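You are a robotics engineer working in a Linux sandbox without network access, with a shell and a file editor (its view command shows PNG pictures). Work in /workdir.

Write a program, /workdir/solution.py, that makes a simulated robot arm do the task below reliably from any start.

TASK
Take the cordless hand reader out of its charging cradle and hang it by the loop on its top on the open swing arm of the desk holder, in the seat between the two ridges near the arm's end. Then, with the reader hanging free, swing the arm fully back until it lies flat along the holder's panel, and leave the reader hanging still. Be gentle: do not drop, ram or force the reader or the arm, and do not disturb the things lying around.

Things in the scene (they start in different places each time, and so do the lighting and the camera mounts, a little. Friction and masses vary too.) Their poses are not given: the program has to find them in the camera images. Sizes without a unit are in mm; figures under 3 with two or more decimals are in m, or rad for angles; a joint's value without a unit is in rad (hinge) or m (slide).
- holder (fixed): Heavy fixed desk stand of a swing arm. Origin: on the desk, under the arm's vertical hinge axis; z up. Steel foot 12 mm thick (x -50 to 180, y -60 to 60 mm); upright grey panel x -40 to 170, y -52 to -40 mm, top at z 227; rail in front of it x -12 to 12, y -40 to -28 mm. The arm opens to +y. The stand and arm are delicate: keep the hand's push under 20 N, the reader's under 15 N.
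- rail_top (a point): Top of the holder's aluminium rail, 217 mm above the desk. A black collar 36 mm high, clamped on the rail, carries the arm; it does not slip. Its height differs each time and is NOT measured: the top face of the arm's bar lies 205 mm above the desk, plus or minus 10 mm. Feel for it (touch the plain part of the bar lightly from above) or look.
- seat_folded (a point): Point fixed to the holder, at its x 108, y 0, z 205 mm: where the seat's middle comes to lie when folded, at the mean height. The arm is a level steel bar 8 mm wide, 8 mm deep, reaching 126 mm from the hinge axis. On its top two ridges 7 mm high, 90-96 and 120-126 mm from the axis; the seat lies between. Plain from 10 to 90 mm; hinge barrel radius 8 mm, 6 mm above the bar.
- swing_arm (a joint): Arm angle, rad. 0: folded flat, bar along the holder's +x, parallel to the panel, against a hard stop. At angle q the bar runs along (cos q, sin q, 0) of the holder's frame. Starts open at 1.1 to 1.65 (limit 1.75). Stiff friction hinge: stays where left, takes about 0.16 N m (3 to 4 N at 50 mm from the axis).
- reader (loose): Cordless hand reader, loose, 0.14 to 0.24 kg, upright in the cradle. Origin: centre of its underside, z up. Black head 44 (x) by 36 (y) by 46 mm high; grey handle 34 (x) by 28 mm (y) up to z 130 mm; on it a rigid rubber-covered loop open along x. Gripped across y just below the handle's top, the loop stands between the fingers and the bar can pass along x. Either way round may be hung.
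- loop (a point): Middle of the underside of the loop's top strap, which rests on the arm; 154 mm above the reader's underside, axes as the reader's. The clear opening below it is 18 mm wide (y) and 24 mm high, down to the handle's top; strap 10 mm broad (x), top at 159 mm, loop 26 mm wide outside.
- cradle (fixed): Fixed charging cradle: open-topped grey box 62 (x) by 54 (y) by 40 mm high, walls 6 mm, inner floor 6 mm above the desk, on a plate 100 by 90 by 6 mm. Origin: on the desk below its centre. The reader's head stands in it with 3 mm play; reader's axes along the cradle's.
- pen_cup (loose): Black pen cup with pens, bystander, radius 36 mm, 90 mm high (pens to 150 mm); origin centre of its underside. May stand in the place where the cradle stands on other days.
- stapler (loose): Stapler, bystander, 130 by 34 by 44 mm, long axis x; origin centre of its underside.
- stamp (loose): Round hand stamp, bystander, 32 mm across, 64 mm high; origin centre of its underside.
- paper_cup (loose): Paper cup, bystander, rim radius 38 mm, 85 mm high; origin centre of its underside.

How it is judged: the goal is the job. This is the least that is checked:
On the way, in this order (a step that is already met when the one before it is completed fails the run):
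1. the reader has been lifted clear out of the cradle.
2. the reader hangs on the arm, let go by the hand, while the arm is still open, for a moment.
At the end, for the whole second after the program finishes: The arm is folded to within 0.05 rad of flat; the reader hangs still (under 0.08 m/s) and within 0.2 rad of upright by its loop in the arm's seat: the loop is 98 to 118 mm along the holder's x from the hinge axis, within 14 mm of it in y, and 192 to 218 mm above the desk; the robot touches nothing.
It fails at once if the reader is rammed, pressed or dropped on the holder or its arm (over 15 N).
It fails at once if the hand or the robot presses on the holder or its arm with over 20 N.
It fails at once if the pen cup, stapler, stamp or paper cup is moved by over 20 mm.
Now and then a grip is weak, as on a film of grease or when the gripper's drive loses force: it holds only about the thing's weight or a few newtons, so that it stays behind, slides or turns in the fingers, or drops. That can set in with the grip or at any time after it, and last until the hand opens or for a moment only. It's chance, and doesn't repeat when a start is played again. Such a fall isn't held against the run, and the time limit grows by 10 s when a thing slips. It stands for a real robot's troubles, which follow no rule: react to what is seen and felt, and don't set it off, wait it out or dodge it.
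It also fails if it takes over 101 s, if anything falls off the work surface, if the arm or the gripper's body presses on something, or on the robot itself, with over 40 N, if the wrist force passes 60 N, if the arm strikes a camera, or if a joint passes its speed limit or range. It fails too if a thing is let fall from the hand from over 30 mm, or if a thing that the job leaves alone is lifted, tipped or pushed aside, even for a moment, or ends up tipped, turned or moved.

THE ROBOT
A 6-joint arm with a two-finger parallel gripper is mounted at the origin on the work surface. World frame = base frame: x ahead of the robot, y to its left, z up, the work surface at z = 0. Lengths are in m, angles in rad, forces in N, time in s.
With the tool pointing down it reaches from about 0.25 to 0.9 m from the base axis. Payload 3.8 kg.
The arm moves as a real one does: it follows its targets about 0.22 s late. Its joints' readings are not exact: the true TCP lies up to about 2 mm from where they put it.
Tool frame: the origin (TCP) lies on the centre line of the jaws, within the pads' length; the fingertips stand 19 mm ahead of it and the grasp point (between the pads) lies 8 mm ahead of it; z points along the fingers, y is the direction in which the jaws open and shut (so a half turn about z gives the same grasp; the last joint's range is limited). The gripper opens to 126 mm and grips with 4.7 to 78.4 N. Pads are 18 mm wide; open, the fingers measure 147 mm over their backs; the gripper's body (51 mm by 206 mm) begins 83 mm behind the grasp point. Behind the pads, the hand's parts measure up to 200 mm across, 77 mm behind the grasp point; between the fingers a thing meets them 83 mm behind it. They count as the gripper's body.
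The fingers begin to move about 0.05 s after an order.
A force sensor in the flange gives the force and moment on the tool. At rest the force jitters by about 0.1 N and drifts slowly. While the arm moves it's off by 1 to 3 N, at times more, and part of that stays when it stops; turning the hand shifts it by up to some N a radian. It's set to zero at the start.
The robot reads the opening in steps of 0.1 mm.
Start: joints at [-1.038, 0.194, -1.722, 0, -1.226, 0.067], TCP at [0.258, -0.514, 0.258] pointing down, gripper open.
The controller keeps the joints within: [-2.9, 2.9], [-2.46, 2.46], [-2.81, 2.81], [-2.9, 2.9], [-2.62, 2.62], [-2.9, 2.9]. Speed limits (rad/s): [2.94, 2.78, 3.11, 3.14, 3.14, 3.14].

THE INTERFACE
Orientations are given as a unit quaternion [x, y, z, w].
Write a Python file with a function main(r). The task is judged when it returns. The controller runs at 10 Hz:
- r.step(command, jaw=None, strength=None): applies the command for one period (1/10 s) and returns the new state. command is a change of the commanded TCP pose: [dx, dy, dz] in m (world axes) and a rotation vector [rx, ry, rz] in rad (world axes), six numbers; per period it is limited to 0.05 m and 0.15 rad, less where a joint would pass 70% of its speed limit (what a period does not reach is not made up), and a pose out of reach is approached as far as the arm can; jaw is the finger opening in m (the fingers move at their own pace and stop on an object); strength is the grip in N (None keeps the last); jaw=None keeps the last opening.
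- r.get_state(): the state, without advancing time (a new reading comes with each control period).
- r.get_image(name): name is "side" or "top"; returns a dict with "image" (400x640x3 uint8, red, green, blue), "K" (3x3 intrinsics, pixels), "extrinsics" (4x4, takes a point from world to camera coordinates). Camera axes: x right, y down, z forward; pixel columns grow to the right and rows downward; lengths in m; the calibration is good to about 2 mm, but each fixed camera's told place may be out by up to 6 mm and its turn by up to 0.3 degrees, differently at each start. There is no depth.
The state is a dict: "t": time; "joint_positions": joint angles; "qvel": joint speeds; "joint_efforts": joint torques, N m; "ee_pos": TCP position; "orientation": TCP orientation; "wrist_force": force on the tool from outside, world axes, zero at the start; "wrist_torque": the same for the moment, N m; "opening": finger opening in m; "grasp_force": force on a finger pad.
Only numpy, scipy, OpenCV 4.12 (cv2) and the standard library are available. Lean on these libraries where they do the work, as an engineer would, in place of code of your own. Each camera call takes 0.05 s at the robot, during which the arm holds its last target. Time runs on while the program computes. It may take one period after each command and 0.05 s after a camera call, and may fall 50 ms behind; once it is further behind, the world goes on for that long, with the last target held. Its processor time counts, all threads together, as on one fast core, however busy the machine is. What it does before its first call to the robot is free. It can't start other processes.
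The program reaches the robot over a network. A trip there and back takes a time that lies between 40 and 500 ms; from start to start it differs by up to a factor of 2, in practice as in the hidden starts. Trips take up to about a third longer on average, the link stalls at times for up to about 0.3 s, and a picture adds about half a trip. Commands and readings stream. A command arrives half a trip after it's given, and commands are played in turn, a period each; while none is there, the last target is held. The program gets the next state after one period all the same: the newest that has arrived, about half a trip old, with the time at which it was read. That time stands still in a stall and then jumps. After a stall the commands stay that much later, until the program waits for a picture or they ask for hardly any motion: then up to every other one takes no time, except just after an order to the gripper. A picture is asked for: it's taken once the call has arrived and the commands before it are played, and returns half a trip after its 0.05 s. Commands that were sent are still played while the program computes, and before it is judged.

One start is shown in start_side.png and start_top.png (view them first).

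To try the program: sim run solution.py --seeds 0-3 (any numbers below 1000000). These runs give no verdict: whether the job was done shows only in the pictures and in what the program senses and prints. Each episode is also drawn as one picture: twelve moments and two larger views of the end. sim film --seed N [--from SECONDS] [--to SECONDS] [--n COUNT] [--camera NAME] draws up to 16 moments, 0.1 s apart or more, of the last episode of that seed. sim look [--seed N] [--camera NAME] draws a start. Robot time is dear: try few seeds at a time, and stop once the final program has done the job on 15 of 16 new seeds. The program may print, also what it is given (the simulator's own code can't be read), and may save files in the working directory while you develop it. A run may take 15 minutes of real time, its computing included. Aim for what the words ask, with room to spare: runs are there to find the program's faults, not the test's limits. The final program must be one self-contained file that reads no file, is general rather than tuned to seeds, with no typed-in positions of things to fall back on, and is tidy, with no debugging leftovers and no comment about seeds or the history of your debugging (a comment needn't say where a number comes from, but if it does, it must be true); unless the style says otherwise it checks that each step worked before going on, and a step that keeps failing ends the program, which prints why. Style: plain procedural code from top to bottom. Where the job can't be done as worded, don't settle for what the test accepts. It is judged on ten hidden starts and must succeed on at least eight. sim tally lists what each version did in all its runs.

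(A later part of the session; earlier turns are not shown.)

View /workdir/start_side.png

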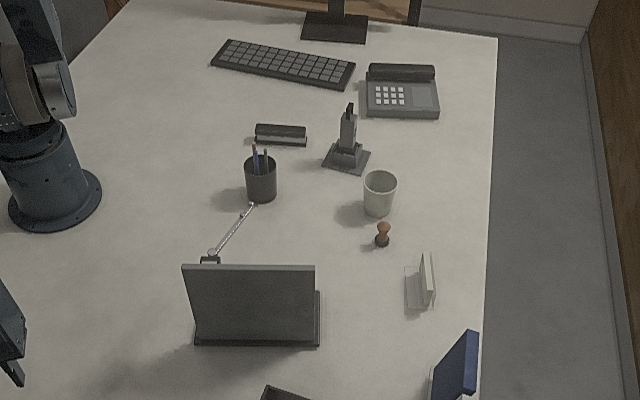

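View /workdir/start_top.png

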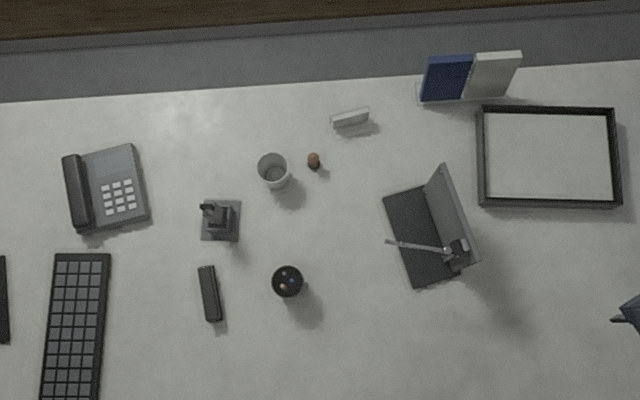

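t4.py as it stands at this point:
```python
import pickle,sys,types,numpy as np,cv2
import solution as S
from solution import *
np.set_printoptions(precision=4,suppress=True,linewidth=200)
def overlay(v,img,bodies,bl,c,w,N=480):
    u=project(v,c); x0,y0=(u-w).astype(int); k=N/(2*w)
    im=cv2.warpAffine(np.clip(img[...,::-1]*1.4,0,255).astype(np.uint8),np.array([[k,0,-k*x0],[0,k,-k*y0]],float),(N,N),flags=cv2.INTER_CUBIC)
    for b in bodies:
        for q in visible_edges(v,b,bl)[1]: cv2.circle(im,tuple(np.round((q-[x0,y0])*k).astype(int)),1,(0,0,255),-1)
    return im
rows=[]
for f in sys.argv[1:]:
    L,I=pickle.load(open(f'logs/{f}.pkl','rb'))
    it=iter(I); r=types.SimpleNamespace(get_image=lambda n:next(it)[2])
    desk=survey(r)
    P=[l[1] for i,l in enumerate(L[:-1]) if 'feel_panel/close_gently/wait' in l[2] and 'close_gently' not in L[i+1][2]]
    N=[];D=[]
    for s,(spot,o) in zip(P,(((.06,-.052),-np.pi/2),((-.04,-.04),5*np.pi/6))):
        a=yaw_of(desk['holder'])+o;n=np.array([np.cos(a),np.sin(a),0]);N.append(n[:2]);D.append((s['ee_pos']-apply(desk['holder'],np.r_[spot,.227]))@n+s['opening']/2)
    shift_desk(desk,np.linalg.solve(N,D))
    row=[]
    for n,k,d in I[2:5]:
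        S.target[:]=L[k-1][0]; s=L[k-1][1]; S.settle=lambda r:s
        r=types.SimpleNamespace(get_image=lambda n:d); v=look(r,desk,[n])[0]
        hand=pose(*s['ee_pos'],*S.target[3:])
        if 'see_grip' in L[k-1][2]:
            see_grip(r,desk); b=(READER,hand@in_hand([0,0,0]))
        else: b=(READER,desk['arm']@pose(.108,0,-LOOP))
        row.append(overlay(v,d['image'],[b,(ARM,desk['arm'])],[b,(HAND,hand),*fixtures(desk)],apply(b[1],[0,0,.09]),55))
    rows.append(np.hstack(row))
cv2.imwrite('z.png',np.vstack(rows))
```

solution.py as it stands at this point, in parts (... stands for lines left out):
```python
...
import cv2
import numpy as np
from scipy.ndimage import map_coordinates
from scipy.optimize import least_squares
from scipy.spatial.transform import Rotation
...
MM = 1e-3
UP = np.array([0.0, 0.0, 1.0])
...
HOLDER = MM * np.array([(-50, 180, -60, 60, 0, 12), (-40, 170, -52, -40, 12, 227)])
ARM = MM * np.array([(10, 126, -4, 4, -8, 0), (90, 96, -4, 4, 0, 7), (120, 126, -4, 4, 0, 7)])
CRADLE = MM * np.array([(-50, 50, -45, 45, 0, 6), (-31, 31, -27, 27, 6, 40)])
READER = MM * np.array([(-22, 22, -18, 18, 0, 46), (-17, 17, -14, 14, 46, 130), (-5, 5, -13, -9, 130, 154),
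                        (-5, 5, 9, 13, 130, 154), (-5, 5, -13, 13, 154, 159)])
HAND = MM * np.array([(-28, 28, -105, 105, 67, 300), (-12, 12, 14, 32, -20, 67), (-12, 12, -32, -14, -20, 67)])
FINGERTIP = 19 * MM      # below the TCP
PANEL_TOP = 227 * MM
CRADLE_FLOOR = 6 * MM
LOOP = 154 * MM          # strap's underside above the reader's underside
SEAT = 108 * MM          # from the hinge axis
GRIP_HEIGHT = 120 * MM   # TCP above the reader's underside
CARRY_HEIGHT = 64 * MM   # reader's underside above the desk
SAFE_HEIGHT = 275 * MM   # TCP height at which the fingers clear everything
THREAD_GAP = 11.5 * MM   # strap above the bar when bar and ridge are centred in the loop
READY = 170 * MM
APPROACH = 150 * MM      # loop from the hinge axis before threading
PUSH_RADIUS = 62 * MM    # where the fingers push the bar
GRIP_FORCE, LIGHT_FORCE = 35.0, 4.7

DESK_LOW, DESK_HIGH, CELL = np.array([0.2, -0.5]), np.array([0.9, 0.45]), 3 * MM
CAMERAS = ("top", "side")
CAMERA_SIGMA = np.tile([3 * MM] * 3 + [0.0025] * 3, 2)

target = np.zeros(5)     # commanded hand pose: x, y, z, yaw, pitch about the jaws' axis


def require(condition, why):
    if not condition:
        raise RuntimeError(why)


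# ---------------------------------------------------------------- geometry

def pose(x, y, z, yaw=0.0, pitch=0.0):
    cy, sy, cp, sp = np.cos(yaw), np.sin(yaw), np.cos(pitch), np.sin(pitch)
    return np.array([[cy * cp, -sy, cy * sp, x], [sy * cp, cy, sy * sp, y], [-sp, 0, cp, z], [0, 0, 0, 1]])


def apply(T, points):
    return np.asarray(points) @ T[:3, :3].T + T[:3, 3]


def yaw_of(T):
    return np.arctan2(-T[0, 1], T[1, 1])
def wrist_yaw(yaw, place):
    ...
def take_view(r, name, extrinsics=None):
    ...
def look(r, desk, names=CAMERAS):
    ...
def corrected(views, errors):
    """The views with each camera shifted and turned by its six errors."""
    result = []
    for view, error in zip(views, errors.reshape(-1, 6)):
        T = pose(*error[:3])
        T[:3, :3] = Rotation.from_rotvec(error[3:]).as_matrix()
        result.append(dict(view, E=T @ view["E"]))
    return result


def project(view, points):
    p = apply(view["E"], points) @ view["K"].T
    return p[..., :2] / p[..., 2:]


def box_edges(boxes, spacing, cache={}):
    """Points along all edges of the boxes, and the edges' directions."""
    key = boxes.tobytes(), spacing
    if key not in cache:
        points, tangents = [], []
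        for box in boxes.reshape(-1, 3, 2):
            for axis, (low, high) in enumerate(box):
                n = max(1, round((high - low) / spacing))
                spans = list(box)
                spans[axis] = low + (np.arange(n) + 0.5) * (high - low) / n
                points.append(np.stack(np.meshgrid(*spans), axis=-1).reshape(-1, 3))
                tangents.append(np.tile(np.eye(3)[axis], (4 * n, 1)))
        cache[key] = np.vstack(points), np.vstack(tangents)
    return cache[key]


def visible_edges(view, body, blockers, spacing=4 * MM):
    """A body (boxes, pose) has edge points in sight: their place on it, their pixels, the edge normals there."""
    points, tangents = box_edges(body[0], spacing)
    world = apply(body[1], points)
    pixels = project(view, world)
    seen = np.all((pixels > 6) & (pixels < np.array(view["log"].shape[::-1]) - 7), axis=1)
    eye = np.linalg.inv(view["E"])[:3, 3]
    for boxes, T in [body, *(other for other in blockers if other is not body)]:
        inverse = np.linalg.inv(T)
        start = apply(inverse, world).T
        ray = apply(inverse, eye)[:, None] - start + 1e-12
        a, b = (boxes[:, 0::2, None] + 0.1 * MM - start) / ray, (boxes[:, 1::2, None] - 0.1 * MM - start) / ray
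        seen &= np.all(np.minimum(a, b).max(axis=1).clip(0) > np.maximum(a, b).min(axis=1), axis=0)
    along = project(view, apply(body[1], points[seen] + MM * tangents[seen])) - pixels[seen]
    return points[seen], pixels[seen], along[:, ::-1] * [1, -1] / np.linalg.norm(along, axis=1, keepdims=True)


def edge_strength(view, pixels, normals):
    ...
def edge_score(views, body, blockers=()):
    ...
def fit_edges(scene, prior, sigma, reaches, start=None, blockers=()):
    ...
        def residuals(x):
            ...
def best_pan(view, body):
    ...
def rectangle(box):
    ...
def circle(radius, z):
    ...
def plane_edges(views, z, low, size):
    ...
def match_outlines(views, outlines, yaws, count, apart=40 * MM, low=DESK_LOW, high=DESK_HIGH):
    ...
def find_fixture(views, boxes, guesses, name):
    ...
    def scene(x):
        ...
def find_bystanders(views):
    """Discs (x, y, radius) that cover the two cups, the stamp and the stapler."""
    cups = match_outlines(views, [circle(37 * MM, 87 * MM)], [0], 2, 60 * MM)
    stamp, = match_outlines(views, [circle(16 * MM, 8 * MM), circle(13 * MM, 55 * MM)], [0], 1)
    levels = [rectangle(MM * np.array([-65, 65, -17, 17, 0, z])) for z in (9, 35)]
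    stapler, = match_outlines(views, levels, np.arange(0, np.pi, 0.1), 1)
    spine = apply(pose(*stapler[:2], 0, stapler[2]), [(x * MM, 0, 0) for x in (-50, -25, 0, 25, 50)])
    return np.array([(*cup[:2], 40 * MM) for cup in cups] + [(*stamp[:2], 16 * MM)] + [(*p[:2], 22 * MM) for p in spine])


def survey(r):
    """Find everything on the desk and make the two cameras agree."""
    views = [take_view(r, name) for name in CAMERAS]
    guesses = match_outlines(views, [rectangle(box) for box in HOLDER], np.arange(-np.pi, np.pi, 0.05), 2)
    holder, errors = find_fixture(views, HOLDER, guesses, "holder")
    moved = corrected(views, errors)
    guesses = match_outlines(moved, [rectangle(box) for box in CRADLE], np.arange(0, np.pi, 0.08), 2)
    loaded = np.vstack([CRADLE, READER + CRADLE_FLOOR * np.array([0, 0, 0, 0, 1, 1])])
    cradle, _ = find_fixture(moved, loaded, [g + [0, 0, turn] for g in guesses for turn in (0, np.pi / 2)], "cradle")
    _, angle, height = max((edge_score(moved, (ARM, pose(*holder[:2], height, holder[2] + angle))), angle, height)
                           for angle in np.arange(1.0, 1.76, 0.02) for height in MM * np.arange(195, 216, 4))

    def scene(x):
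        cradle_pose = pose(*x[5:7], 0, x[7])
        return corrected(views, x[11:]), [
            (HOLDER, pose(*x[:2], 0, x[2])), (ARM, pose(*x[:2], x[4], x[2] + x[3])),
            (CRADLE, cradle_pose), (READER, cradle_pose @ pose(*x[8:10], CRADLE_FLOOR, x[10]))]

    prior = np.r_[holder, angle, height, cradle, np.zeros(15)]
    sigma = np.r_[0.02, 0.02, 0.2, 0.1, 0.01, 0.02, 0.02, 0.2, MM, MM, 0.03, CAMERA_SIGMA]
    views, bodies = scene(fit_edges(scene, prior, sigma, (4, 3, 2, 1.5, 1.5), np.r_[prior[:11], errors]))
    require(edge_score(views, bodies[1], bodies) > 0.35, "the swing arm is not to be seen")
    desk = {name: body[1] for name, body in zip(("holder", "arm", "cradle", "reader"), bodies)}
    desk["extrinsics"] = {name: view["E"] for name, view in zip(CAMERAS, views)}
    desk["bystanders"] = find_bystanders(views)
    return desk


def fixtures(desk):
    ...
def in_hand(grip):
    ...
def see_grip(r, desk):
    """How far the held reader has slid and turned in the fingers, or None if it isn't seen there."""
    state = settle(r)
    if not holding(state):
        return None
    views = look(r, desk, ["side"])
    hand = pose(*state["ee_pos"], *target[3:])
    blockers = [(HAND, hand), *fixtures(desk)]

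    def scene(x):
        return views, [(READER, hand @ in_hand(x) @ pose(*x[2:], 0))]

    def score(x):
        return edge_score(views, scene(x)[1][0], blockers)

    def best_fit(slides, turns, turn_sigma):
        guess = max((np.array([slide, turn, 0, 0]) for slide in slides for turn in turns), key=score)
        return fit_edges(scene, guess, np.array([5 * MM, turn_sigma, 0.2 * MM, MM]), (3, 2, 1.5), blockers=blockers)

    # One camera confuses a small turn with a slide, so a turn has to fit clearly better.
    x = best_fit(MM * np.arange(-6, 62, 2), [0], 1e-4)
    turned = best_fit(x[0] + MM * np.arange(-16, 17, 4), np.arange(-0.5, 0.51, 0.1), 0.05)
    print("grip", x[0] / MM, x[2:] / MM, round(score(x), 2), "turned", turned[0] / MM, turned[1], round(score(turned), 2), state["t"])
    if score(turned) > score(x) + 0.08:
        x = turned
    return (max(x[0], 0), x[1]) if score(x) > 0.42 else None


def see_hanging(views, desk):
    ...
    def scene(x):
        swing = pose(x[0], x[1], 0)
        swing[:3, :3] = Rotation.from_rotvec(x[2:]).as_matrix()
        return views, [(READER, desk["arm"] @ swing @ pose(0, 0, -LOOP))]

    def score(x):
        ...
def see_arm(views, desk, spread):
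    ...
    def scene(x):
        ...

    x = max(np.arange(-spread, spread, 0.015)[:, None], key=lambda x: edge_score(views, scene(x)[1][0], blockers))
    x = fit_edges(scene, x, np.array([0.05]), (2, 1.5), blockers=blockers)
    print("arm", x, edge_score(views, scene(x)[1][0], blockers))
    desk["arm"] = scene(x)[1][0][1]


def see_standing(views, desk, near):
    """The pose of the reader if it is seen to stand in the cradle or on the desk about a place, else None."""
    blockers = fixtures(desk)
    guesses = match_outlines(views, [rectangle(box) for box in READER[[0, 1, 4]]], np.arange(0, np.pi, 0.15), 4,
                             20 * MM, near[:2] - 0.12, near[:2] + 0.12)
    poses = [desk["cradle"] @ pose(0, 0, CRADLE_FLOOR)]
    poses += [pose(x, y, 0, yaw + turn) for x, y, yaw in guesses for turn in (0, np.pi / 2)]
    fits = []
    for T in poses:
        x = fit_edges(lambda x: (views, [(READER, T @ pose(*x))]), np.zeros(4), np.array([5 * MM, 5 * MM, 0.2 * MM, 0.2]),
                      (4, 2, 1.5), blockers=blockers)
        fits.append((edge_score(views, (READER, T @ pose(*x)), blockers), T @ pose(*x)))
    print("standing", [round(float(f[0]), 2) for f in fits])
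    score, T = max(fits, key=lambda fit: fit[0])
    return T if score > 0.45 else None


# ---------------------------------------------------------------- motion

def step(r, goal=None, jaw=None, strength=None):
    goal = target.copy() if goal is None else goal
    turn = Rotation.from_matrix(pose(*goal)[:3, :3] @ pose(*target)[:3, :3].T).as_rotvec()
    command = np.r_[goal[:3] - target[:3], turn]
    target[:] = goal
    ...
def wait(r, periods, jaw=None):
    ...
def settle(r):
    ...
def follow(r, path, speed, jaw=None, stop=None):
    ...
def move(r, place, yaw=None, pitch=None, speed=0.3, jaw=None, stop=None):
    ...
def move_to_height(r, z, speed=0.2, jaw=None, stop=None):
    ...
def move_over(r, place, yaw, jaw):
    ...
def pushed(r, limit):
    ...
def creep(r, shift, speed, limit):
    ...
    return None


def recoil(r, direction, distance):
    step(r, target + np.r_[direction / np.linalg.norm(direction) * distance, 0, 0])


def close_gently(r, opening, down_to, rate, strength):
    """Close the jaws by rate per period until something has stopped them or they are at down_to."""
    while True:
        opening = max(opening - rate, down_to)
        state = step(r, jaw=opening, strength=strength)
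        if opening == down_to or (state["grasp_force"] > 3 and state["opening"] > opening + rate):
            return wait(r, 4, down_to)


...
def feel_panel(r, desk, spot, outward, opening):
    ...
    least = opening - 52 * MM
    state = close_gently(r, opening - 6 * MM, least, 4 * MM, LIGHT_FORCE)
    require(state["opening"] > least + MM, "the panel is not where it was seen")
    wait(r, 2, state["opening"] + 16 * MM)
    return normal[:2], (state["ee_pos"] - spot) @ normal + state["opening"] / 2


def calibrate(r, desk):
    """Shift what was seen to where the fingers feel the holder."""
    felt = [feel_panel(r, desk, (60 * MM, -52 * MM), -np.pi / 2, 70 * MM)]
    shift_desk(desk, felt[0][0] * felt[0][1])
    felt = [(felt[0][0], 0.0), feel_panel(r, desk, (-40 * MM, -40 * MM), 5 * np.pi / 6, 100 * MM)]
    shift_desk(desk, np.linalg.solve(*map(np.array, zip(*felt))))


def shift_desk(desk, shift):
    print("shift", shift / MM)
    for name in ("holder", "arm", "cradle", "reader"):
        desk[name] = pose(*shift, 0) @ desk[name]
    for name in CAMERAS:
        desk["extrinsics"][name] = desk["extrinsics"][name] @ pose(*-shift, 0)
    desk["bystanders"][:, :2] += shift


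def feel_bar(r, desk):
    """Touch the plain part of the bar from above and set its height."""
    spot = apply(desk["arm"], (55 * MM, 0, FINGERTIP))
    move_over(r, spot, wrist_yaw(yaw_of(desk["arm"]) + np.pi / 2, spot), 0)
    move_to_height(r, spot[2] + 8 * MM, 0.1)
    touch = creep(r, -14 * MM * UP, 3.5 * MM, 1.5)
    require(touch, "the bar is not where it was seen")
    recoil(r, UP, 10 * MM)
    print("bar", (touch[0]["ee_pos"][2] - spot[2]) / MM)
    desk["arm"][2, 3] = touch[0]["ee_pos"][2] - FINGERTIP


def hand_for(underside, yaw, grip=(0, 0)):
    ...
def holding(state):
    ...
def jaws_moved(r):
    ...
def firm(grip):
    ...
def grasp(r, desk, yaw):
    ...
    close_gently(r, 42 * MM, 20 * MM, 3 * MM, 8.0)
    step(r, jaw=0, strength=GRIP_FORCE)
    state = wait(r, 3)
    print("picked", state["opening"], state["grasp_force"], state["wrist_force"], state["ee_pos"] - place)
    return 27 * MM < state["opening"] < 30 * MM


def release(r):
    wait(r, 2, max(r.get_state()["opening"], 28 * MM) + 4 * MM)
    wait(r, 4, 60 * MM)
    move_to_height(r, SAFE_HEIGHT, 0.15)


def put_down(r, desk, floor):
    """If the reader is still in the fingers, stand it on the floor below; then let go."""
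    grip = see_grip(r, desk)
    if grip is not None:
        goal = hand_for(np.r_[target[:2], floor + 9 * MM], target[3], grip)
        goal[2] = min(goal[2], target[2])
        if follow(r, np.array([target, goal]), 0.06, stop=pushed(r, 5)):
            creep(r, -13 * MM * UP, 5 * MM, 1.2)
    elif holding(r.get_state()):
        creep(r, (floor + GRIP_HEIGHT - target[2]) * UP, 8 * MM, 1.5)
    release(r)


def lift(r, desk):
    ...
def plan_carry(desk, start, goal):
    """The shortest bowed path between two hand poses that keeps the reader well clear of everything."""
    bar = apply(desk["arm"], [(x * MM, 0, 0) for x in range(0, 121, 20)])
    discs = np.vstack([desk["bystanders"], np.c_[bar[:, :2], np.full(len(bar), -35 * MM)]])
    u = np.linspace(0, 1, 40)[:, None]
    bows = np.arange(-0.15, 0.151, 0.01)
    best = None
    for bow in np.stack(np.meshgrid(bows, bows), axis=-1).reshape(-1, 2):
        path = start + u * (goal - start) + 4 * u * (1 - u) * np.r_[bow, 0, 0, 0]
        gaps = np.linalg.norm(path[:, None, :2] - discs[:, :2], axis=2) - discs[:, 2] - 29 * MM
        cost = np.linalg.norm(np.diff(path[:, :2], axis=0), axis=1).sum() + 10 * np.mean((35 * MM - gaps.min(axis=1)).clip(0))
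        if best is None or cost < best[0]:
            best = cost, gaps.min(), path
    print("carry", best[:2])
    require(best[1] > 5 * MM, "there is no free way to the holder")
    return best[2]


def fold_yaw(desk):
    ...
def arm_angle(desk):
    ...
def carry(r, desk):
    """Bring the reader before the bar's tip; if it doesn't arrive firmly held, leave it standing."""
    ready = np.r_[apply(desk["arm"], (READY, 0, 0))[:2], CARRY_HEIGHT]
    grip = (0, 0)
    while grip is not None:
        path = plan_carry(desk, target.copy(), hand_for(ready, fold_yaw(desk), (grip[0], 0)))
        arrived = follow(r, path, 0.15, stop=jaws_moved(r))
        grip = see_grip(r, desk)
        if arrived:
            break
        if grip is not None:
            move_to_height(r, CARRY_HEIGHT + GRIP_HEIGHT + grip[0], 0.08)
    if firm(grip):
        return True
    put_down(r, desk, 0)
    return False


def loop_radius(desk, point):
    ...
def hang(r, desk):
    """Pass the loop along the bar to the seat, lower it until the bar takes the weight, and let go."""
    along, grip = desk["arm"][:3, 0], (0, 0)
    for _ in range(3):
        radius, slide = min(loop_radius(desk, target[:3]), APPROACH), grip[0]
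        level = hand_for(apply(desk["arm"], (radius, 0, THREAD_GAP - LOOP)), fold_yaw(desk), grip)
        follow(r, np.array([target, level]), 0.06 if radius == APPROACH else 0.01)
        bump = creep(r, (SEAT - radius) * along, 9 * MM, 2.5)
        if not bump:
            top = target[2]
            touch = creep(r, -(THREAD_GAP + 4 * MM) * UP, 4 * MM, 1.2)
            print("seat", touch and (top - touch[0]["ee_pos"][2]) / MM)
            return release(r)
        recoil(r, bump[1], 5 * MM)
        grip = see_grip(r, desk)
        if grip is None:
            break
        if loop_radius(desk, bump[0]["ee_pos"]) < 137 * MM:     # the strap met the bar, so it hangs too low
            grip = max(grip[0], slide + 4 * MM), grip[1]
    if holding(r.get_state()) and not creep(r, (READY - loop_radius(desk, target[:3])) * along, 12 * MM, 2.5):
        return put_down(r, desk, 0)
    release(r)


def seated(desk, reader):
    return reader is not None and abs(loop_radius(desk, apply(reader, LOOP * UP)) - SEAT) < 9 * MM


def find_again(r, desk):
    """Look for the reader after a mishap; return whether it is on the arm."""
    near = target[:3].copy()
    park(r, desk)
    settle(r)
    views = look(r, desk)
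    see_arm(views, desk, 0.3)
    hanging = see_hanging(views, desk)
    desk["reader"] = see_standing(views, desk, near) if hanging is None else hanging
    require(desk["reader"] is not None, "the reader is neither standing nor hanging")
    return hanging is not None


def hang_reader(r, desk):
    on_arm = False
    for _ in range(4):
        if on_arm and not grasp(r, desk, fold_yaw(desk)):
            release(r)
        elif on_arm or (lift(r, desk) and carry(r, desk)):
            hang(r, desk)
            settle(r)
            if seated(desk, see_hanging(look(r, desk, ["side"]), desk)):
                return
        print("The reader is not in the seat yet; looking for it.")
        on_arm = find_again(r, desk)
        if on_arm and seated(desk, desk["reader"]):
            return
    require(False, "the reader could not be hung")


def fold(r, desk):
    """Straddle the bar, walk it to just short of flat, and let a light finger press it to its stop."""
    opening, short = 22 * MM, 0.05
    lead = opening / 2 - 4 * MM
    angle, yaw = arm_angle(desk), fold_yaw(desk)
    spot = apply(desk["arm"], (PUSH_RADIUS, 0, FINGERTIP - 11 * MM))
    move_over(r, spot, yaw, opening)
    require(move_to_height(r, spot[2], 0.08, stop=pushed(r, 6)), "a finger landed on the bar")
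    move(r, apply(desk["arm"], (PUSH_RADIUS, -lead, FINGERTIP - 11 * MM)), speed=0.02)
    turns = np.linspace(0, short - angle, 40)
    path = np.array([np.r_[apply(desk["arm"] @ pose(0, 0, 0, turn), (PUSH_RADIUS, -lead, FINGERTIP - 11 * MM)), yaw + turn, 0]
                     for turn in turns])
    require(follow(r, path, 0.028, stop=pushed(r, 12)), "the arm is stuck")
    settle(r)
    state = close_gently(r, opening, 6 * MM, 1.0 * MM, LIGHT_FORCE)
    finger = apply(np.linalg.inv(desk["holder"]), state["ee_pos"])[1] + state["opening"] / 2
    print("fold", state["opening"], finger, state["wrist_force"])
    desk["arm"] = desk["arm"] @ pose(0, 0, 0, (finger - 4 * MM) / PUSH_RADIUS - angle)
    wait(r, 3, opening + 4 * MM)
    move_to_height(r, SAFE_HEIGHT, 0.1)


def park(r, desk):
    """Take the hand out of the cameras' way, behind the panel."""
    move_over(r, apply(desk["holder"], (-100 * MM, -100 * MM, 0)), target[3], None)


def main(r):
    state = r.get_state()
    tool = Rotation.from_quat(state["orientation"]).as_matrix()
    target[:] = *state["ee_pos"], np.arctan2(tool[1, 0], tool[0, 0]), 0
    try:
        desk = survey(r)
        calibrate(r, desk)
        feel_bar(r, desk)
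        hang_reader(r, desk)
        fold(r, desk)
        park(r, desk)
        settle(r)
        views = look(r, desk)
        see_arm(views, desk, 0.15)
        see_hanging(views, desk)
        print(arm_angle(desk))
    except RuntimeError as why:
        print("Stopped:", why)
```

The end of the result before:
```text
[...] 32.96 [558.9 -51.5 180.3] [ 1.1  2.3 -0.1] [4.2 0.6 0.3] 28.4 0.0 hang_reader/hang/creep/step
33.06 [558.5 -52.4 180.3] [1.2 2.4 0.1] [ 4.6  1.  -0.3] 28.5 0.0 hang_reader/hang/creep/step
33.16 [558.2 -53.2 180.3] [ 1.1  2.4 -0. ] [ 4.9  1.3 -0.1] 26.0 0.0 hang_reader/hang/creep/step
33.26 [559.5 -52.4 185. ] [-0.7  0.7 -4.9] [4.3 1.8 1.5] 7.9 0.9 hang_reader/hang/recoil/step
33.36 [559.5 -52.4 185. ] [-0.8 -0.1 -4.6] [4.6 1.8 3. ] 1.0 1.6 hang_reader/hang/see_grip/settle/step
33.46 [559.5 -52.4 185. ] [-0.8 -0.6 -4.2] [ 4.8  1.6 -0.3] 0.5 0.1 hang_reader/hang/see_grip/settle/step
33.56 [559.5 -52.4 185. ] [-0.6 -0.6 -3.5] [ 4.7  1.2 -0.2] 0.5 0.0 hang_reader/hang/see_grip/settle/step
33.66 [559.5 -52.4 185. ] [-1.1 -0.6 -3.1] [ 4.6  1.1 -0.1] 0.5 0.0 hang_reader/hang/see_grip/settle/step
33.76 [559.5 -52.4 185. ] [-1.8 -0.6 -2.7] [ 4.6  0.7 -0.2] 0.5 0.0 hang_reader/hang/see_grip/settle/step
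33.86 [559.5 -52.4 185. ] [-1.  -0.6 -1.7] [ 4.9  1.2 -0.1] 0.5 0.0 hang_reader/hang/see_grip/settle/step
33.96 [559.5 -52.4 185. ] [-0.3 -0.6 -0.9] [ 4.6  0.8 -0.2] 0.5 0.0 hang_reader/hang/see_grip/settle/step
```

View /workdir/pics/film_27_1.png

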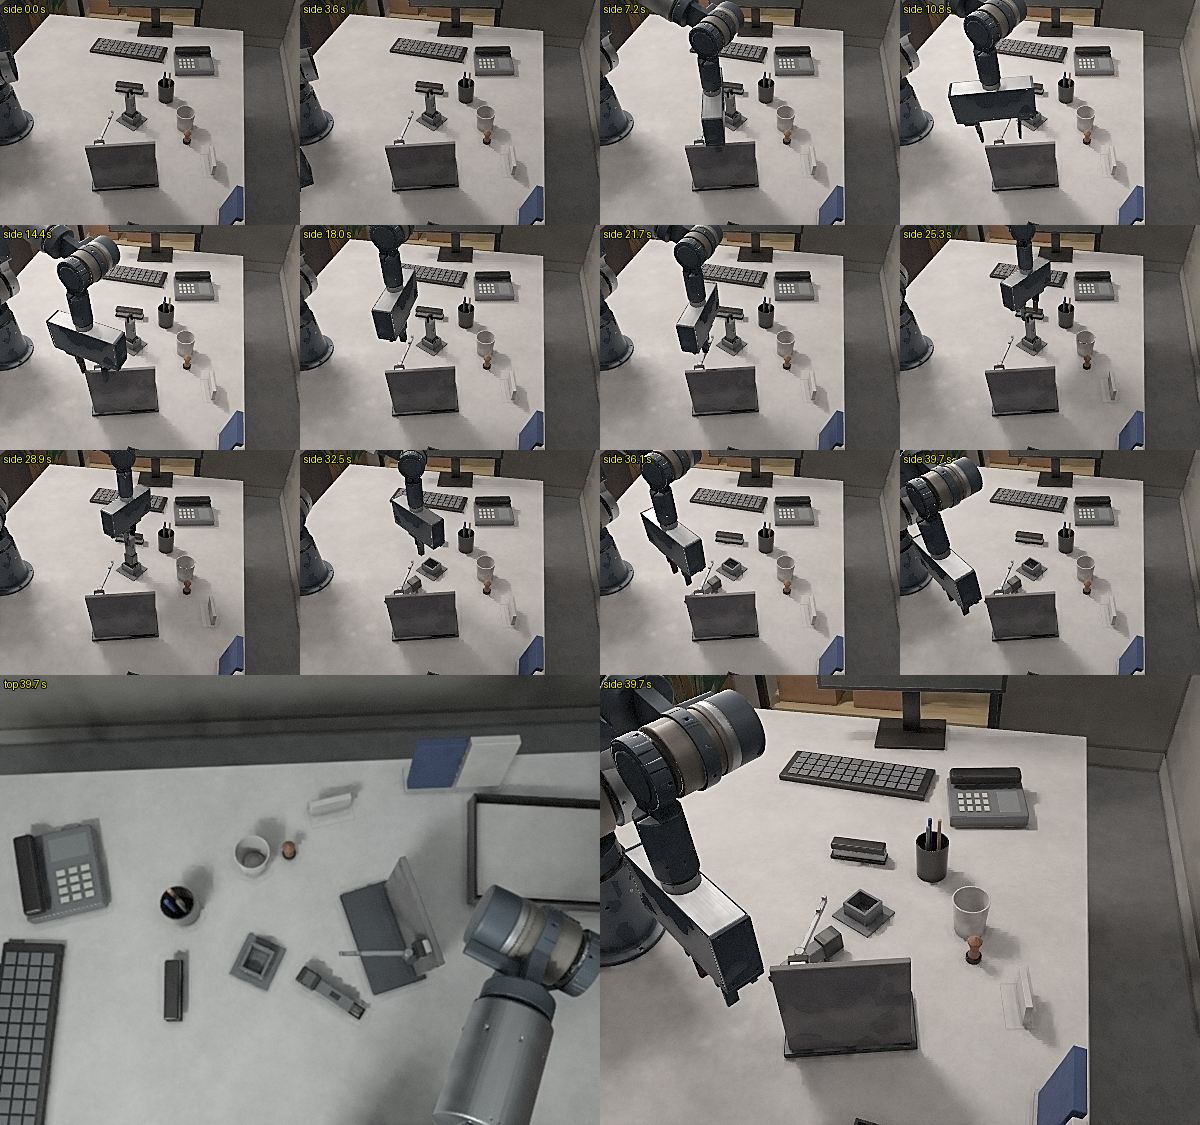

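```bash
cd /workdir; cp solution.py v1.py; python3 - <<'E'
import re
s=open('solution.py').read()
def between(s,a,b,new):
    i=s.index(a); j=s.index(b,i) if b else len(s); return s[:i]+new+s[j:]
s=between(s,'HAND = MM','DESK_LOW','''PALM = MM * np.array([(-28, 28, -105, 105, 67, 160), (-30, 30, -30, 30, 160, 240), (-60, 60, -60, 60, 240, 380)])
HAND = np.vstack([PALM, MM * np.array([(-12, 12, 14, 32, -20, 67), (-12, 12, -32, -14, -20, 67)])])
OPEN_HAND = np.vstack([PALM, MM * np.array([(-10, 10, 30, 44, -15, 67), (-10, 10, -44, -30, -15, 67)])])

FINGERTIP = 19 * MM      # below the TCP
PANEL_TOP = 227 * MM
CRADLE_FLOOR = 6 * MM
LOOP = 154 * MM          # strap's underside above the reader's underside
GRIP_HEIGHT = 120 * MM   # TCP above the reader's underside
CARRY_HEIGHT = 64 * MM   # reader's underside above the desk
SAFE_HEIGHT = 275 * MM   # TCP height at which the fingers clear everything
THREAD_GAP = 11.5 * MM   # strap above the bar when bar and ridge are centred in the loop
READY = 175 * MM         # loop from the hinge axis: with the whole hand clear of the bar,
APPROACH = 150 * MM      # with the handle just short of the tip,
SEAT = 108 * MM          # and in the seat
PUSH_RADIUS = 62 * MM    # where the fingers push the bar
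OPEN = 60 * MM
GRIP_FORCE, LIGHT_FORCE = 35.0, 4.7

''')
s=s.replace('''def box_edges(boxes, spacing, cache={}):''','''def box_edges(boxes, spacing):''').replace("key not in cache","key not in edge_cache").replace(" cache[key]"," edge_cache[key]")
s=s.replace("about the jaws' axis\n","about the jaws' axis\nedge_cache = {}\n")
s=s.replace('"""A body (boxes, pose) has edge points in sight: their place on it, their pixels, the edge normals there."""','"""The edge points of a body (boxes, pose) that are in sight: their places on it, pixels and edge normals."""')
s=s.replace('"""Discs (x, y, radius) that','"""Cylinders (x, y, radius, height) that').replace('''    return np.array([(*cup[:2], 40 * MM) for cup in cups] + [(*stamp[:2], 16 * MM)] + [(*p[:2], 22 * MM) for p in spine])''','''    return np.array([(*cup[:2], 40 * MM, 150 * MM) for cup in cups] + [(*stamp[:2], 16 * MM, 64 * MM)]
                    + [(*point[:2], 22 * MM, 44 * MM) for point in spine])''')
s=s.replace('''    desk["bystanders"] = find''','''    desk["first_views"] = views
    desk["bystanders"] = find''')
s=between(s,'def see_standing','# ---------------------------------------------------------------- motion','''def see_loose(views, desk, near):
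    """The pose of the reader if it is seen in the cradle, or standing or lying about a place; else None."""
    changes = [dict(view, log=view["log"] - first["log"]) for view, first in zip(views, desk["first_views"])]
    region = near[:2] - 0.18, near[:2] + 0.18
    quarter = pose(0, 0, 0, np.pi / 2)
    guesses = [(desk["cradle"] @ pose(0, 0, CRADLE_FLOOR), np.eye(4))]
    for x, y, yaw in match_outlines(changes, [rectangle(box) for box in READER[[0, 1, 4]]],
                                    np.arange(0, np.pi, 0.15), 2, 20 * MM, *region):
        guesses += [(pose(x, y, 0, yaw + turn), np.eye(4)) for turn in (0, np.pi / 2)]
    lying = MM * np.array([(0, 46, -20, 20, 0, 40), (46, 130, -15, 15, 0, 34)])
    for x, y, yaw in match_outlines(changes, [rectangle(box) for box in lying],
                                    np.arange(-np.pi, np.pi, 0.08), 3, 20 * MM, *region):
        guesses += [(pose(x, y, 22 * MM, yaw, np.pi / 2), np.eye(4)), (pose(x, y, 18 * MM, yaw, np.pi / 2), quarter)]
    blockers, fits = fixtures(desk), []
    for T, side in guesses:
        def scene(x):
            return views, [(READER, pose(*x[:3]) @ T @ turned(x[3:]) @ side)]
        x = fit_edges(scene, np.zeros(6), np.array([5 * MM, 5 * MM, MM, 0.03, 0.03, 0.1]), (4, 3, 2, 1.5), blockers=blockers)
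        body, = scene(x)[1]
        fits.append((edge_score(views, body, blockers), body[1]))
    print("loose", [round(float(f[0]), 2) for f in fits])
    score, T = max(fits, key=lambda fit: fit[0])
    return T if score > 0.45 else None


''')
s=s.replace('''def apply(T''','''def turned(rotation_vector):
    T = np.eye(4)
    T[:3, :3] = Rotation.from_rotvec(rotation_vector).as_matrix()
    return T


def apply(T''')
s=between(s,'    result = []\n','def project','''    return [dict(view, E=pose(*error[:3]) @ turned(error[3:]) @ view["E"])
            for view, error in zip(views, errors.reshape(-1, 6))]


''')
s=s.replace('''        swing = pose(x[0], x[1], 0)
        swing[:3, :3] = Rotation.from_rotvec(x[2:]).as_matrix()
        return views, [(READER, desk["arm"] @ swing @ pose(0, 0, -LOOP))]''','''        return views, [(READER, desk["arm"] @ pose(*x[:2], 0) @ turned(x[2:]) @ pose(0, 0, -LOOP))]''')
s=s.replace("turned = best_fit","tilted = best_fit").replace("turned[0]","tilted[0]").replace("turned[1]","tilted[1]").replace("score(turned)","score(tilted)").replace("x = turned\n","x = tilted\n")
s=between(s,'def creep','def close_gently','''def creep(r, shift, speed, limit, recoil=0.0):
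    """Move slowly by shift and return None, or return the state at which the hand met something.

    That is a force over limit, from which the hand backs off by recoil, or a move of the jaws.
    """
    state = settle(r)
    opening = state["opening"]
    rest = (state["wrist_force"] + step(r)["wrist_force"]) / 2
    left = max(1, int(np.ceil(10 * np.linalg.norm(shift) / speed)))
    stride = np.r_[shift / left, 0, 0]
    fresh = True
    while left > -3:
        last, state = state, step(r, target + stride * (fresh and left > 0))
        left -= fresh
        fresh = state["t"] > last["t"]      # don't push on while the link stalls
        force = state["wrist_force"] - rest
        if abs(state["opening"] - opening) > MM:
            return state
        if np.linalg.norm(force) > limit:
            print("creep contact", force, state["t"], state["opening"])
            if recoil:
                step(r, target + np.r_[force / np.linalg.norm(force) * recoil, 0, 0])
            return state
        rest += 0.1 * force                 # follow the sensor's drift
    return None


''')
s=s.replace('''3.5 * MM, 1.5)
    require(touch, "the bar is not where it was seen")
    recoil(r, UP, 10 * MM)
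''','''3.5 * MM, 1.5, 10 * MM)
    require(touch, "the bar is not where it was seen")
''').replace('touch[0]["ee_pos"]','touch["ee_pos"]').replace('bump[0]["ee_pos"]','bump["ee_pos"]').replace("        recoil(r, bump[1], 5 * MM)\n","").replace("9 * MM, 2.5)","9 * MM, 2.5, 8 * MM)").replace("12 * MM, 2.5)","10 * MM, 2.5, 8 * MM)")
s=between(s,'def calibrate','def feel_bar','''def shift_desk(desk, shift):
    for name in ("holder", "arm", "cradle", "reader"):
        desk[name] = pose(*shift, 0) @ desk[name]
    for name in CAMERAS:
        desk["extrinsics"][name] = desk["extrinsics"][name] @ pose(*-shift, 0)
    desk["bystanders"][:, :2] += shift


def feel_holder(r, desk):
    """Shift what was seen to where the fingers feel the panel's back face and its corner."""
    back, out = feel_panel(r, desk, (60 * MM, -52 * MM), -np.pi / 2, 70 * MM)
    shift_desk(desk, back * out)
    corner, out = feel_panel(r, desk, (-40 * MM, -40 * MM), 5 * np.pi / 6, 100 * MM)
    shift_desk(desk, np.linalg.solve([back, corner], [0, out]))


''').replace("calibrate(r, desk)","feel_holder(r, desk)")
s=between(s,'def grasp','def put_down','''def close_on_handle(r, strength):
    """Close lightly, so that the handle centres itself, then firmly; return the opening."""
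    settle(r)
    close_gently(r, 44 * MM, 20 * MM, 3 * MM, 8.0)
    step(r, jaw=0, strength=strength)
    return wait(r, 3)["opening"]


def grasp(r, desk, yaw):
    """Grip the upright reader from above; return whether the opening is the handle's width."""
    place = apply(desk["reader"], GRIP_HEIGHT * UP)
    move_over(r, place, yaw, OPEN)
    require(move_to_height(r, place[2], 0.15, stop=pushed(r, 10)), "the hand met something beside the reader")
    return 27 * MM < close_on_handle(r, GRIP_FORCE) < 30 * MM


def let_go(r):
    wait(r, 2, max(r.get_state()["opening"], 28 * MM) + 4 * MM)
    wait(r, 3, OPEN)


def release(r):
    let_go(r)
    move_to_height(r, SAFE_HEIGHT, 0.15)


''')
s=s.replace('''    discs = np.vstack([desk["bystanders"], np.c_[bar[:, :2], np.full(len(bar), -35 * MM)]])''','''    discs = np.vstack([desk["bystanders"][:, :3], np.c_[bar[:, :2], np.full(len(bar), 4 * MM)]])''')
s=s.replace("np.mean((35 * MM - gaps.min(axis=1)).clip(0))","np.mean((CLEARANCE - gaps).clip(0).max(axis=1))").replace("CLEARANCE","35 * MM").replace('require(best[1] > 5 * MM, "there','require(best[1] > 3 * MM, "there')
s=s.replace("gaps.min(), path","gaps[4:].min(), path")
s=between(s,'def find_again','def fold(','''def obstacle_points(desk):
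    """Points that fill the fixtures and line the bystanders."""
    points = []
    for boxes, T in fixtures(desk):
        for box in boxes.reshape(-1, 3, 2):
            spans = [np.linspace(low, high, int((high - low) / (14 * MM)) + 2) for low, high in box]
            points.append(apply(T, np.stack(np.meshgrid(*spans), axis=-1).reshape(-1, 3)))
    for x, y, radius, height in desk["bystanders"]:
        ring = circle(radius, 0)[1][::2] + (x, y)
        points += [np.c_[ring, np.full(len(ring), z)] for z in np.linspace(10 * MM, height, 6)]
    return np.vstack(points)


def clear(points, boxes, hands, offset=np.eye(4)):
    """Whether boxes fixed to the hand at offset keep clear of the points on the way through the hand poses."""
    for a, b in zip(hands[:-1], hands[1:]):
        count = int(np.linalg.norm(b[:3] - a[:3]) / 0.02 + np.linalg.norm(b[3:] - a[3:]) / 0.15) + 2
        for hand in np.linspace(a, b, count):
            local = apply(np.linalg.inv(pose(*hand) @ offset), points).T
            if np.any(np.all((local > boxes[:, 0::2, None] - 5 * MM) & (local < boxes[:, 1::2, None] + 5 * MM), axis=1)):
                return False
    return True


def graspable(points, reader):
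    """Whether the reader stands upright with room for the hand to come straight down on it."""
    hand = hand_for(reader[:3, 3], yaw_of(reader))
    return reader[2, 2] > 0.98 and clear(points, OPEN_HAND, [np.r_[hand[:2], SAFE_HEIGHT, hand[3:]], hand])


def approach(hand):
    """Hand poses from the safe height down to a leaning grasp, the last stretch along the fingers."""
    back = np.r_[apply(pose(*hand), 50 * MM * UP), hand[3:]]
    return [np.r_[back[:2], SAFE_HEIGHT, hand[3:]], back, hand]


def comfortable(hand):
    """Whether the wrist takes a leaning pose well: fingers pointing away from the base would straighten it."""
    outward = hand[:2] / np.linalg.norm(hand[:2])
    return abs(hand[4]) < 1.11 and -pose(*hand)[:2, 2] @ outward < 0.46


def plan_rescue(points, reader):
    """Hand poses (grasp, lifted, upright, set down) to stand a lying or hemmed-in reader up in the open."""
    axis = reader[:3, 2]
    heading = np.arctan2(axis[1], axis[0]) if axis[2] < 0.7 else yaw_of(reader)
    yaw = wrist_yaw(heading, reader[:3, 3])
    tilt = np.arctan2(axis @ pose(0, 0, 0, yaw)[:3, 0], axis[2])
    height = 108 * MM
    handle = apply(reader, height * UP)
    handle[2] = max(handle[2], 19 * MM)

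    def hand_at(point, yaw, lean):
        return np.r_[apply(pose(*point, yaw, lean), 8 * MM * UP), yaw, lean]

    spots = [handle[:2] + distance * way for distance in (0.02, 0.06, 0.1, 0.14) for way in circle(1, 0)[1][::4]]
    for lean in (0.8, -0.8, 0.63, -0.63, 0.95, -0.95, 0.47, -0.47, 1.1, -1.1):
        grip = hand_at(handle, yaw, lean)
        if abs(lean - tilt) > 1.11 or not (comfortable(grip) and clear(points, OPEN_HAND, approach(grip))):
            continue
        held = np.linalg.inv(pose(*grip)) @ reader
        lifted = hand_at(np.r_[handle[:2], max(handle[2], height) + 16 * MM], yaw, lean)
        for spot in spots:
            for turn in (0, 0.7, -0.7):
                down = hand_at(np.r_[spot, height], yaw + turn, lean - tilt)
                hands = [grip, lifted, np.r_[down[:2], lifted[2], down[3:]], down]
                if (comfortable(down) and graspable(points, pose(*down) @ held) and clear(points, READER, hands[1:], held)
                        and clear(points, PALM, hands) and clear(points, OPEN_HAND, approach(down))):
                    return hands
    raise RuntimeError("the fallen reader is out of the hand's reach")


def rescue(r, hands):
    """Carry out a rescue plan. Its outcome is checked by the next look."""
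    grip, lifted, upright, down = hands
    above, back, _ = approach(grip)
    move(r, above[:3], *above[3:], jaw=OPEN)
    move(r, back[:3], speed=0.25)
    require(move(r, grip[:3], speed=0.08, stop=pushed(r, 10)), "the hand met something beside the fallen reader")
    if close_on_handle(r, 2 * GRIP_FORCE) > 26 * MM:
        slipped = jaws_moved(r)
        if (move(r, lifted[:3], speed=0.15, stop=slipped) and move(r, upright[:3], *upright[3:], speed=0.12, stop=slipped)):
            creep(r, down[:3] - upright[:3] - 6 * MM * UP, 8 * MM, 1.5)
    let_go(r)
    above, back, _ = approach(target.copy())
    move(r, back[:3], speed=0.15)
    move(r, above[:3])


def find_again(r, desk):
    """Look for the reader after a mishap; return whether it is on the arm."""
    near = target[:3].copy()
    park(r, desk)
    views = look(r, desk)
    see_arm(views, desk, 0.3)
    hanging = see_hanging(views, desk)
    desk["reader"] = see_loose(views, desk, near) if hanging is None else hanging
    require(desk["reader"] is not None, "the reader is not to be found")
    return hanging is not None


def hang_reader(r, desk):
    """Get the reader into the seat, from wherever it is, and again after each mishap."""
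    on_arm = False
    for _ in range(5):
        points = obstacle_points(desk)
        if not on_arm and not graspable(points, desk["reader"]):
            rescue(r, plan_rescue(points, desk["reader"]))
        elif on_arm and not grasp(r, desk, fold_yaw(desk)):
            release(r)
        elif on_arm or (lift(r, desk) and carry(r, desk)):
            if hang(r, desk) and seated(desk, see_hanging(look(r, desk, ["side"]), desk)):
                return
        print("The reader is not in the seat yet; looking for it.")
        on_arm = find_again(r, desk)
        if on_arm and seated(desk, desk["reader"]):
            return
    raise RuntimeError("the reader could not be hung")


''')
s=s.replace('''            return release(r)
''','''            release(r)
            return True
''').replace('''        return put_down(r, desk, 0)
    release(r)
''','''        put_down(r, desk, 0)
    else:
        release(r)
    return False
''').replace('''takes the weight, and let go."""''','''takes the weight, and let go.

    Return whether that went through; the hand is empty either way.
    """''')
s=between(s,'def park','def main','''def park(r, desk):
    """Take the hand out of the cameras' way, behind the panel."""
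    place = apply(desk["holder"], (-100 * MM, -100 * MM, 0))
    bearing = np.arctan2(place[1], place[0])
    move_over(r, place, np.clip(target[3], bearing - 2.4, bearing + 2.4), None)
    wait(r, 3)


def fold_arm(r, desk):
    """Fold the arm until it is seen flat, then watch the reader come to rest in the seat."""
    for _ in range(3):
        fold(r, desk)
        park(r, desk)
        views = look(r, desk)
        see_arm(views, desk, 0.15)
        if arm_angle(desk) < 0.03:
            break
    require(arm_angle(desk) < 0.03, "the arm does not fold flat")
    reader = see_hanging(views, desk)
    for _ in range(8):
        last, reader = reader, see_hanging(look(r, desk), desk)
        require(seated(desk, last) and seated(desk, reader), "the reader has left the seat")
        if reader[2, 2] > 0.995 and np.linalg.norm(reader[:3, 3] - last[:3, 3]) < 2 * MM:
            return
        wait(r, 2)
    raise RuntimeError("the reader does not hang still and upright")


''')
s=between(s,'        fold(r, desk)\n        park(r, desk)\n        settle','    except','''        fold_arm(r, desk)
        print(f"Done: the reader hangs in the seat and the arm is at {arm_angle(desk):.3f} rad.")
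''')
s=s.replace("np.linspace(0, short - angle, 40)","np.linspace(0, min(short - angle, 0), 40)")
open('solution.py','w').write(s)
E
cat > t6.py <<'E'
import pickle,sys,types,numpy as np,cv2,time
import solution as S
from solution import *
np.set_printoptions(precision=3,suppress=True,linewidth=200)
for f in sys.argv[1:]:
    L,I=pickle.load(open(f'logs/{f}.pkl','rb'))
    it=iter(I); r=types.SimpleNamespace(get_image=lambda n:next(it)[2]); desk=survey(r)
    P=obstacle_points(desk); print(len(P),graspable(P,desk['reader']))
    k=[i for i,q in enumerate(I) if q[0]=='top'][1]; it=iter(I[k:]); V=look(r,desk)
    near=[l[0] for l in L[:I[k][1]] if 'find_again' not in l[2]][-1]
    t=time.process_time();T=see_loose(V,desk,near); print(T,time.process_time()-t,graspable(P,T))
    t=time.process_time();print(np.array(plan_rescue(P,T)),time.process_time()-t)
E
OMP_NUM_THREADS=1 python3 t6.py 3878984137 4012708515 3945249483
```

```text
2026 True
loose [0.3, 0.42, 0.31, 0.35, 0.33, 0.62, 0.42, 0.43, 0.39, 0.38, 0.33]
[[ 0.052  0.804 -0.592  0.459]
 [-0.033 -0.591 -0.806  0.05 ]
 [-0.998  0.061 -0.004  0.022]
 [ 0.     0.     0.     1.   ]] 1.2240444009999996 False
[[ 0.391 -0.042  0.026  0.937 -0.95 ]
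 [ 0.391 -0.042  0.129  0.937 -0.95 ]
 [ 0.327  0.038  0.129  0.937  0.625]
 [ 0.327  0.038  0.114  0.937  0.625]] 2.1106572550000005
2026 True
loose [0.22, 0.24, 0.28, 0.59, 0.42, 0.15, 0.08, 0.19, 0.08, 0.16, 0.05]
[[ 0.332 -0.943 -0.008  0.555]
 [ 0.943  0.332 -0.009 -0.044]
 [ 0.011 -0.005  1.     0.   ]
 [ 0.     0.     0.     1.   ]] 1.0018292659999997 False
[[ 0.556 -0.04   0.114  1.232  0.8  ]
 [ 0.556 -0.04   0.13   1.232  0.8  ]
 [ 0.571 -0.025  0.13   1.232  0.811]
 [ 0.571 -0.025  0.114  1.232  0.811]] 0.021847380000000527
2026 True
loose [0.19, 0.69, 0.5, 0.37, 0.32, 0.42, 0.45, 0.26, 0.32, 0.38, 0.35]
[[ 0.978 -0.208 -0.003  0.571]
 [ 0.208  0.978 -0.015  0.123]
 [ 0.006  0.014  1.     0.   ]
 [ 0.     0.     0.     1.   ]] 1.1373911190000001 True
[[0.576 0.123 0.114 0.209 0.8  ]
 [0.576 0.123 0.13  0.209 0.8  ]
 [0.596 0.123 0.13  0.209 0.806]
 [0.596 0.123 0.114 0.209 0.806]] 0.016681838000000226
```

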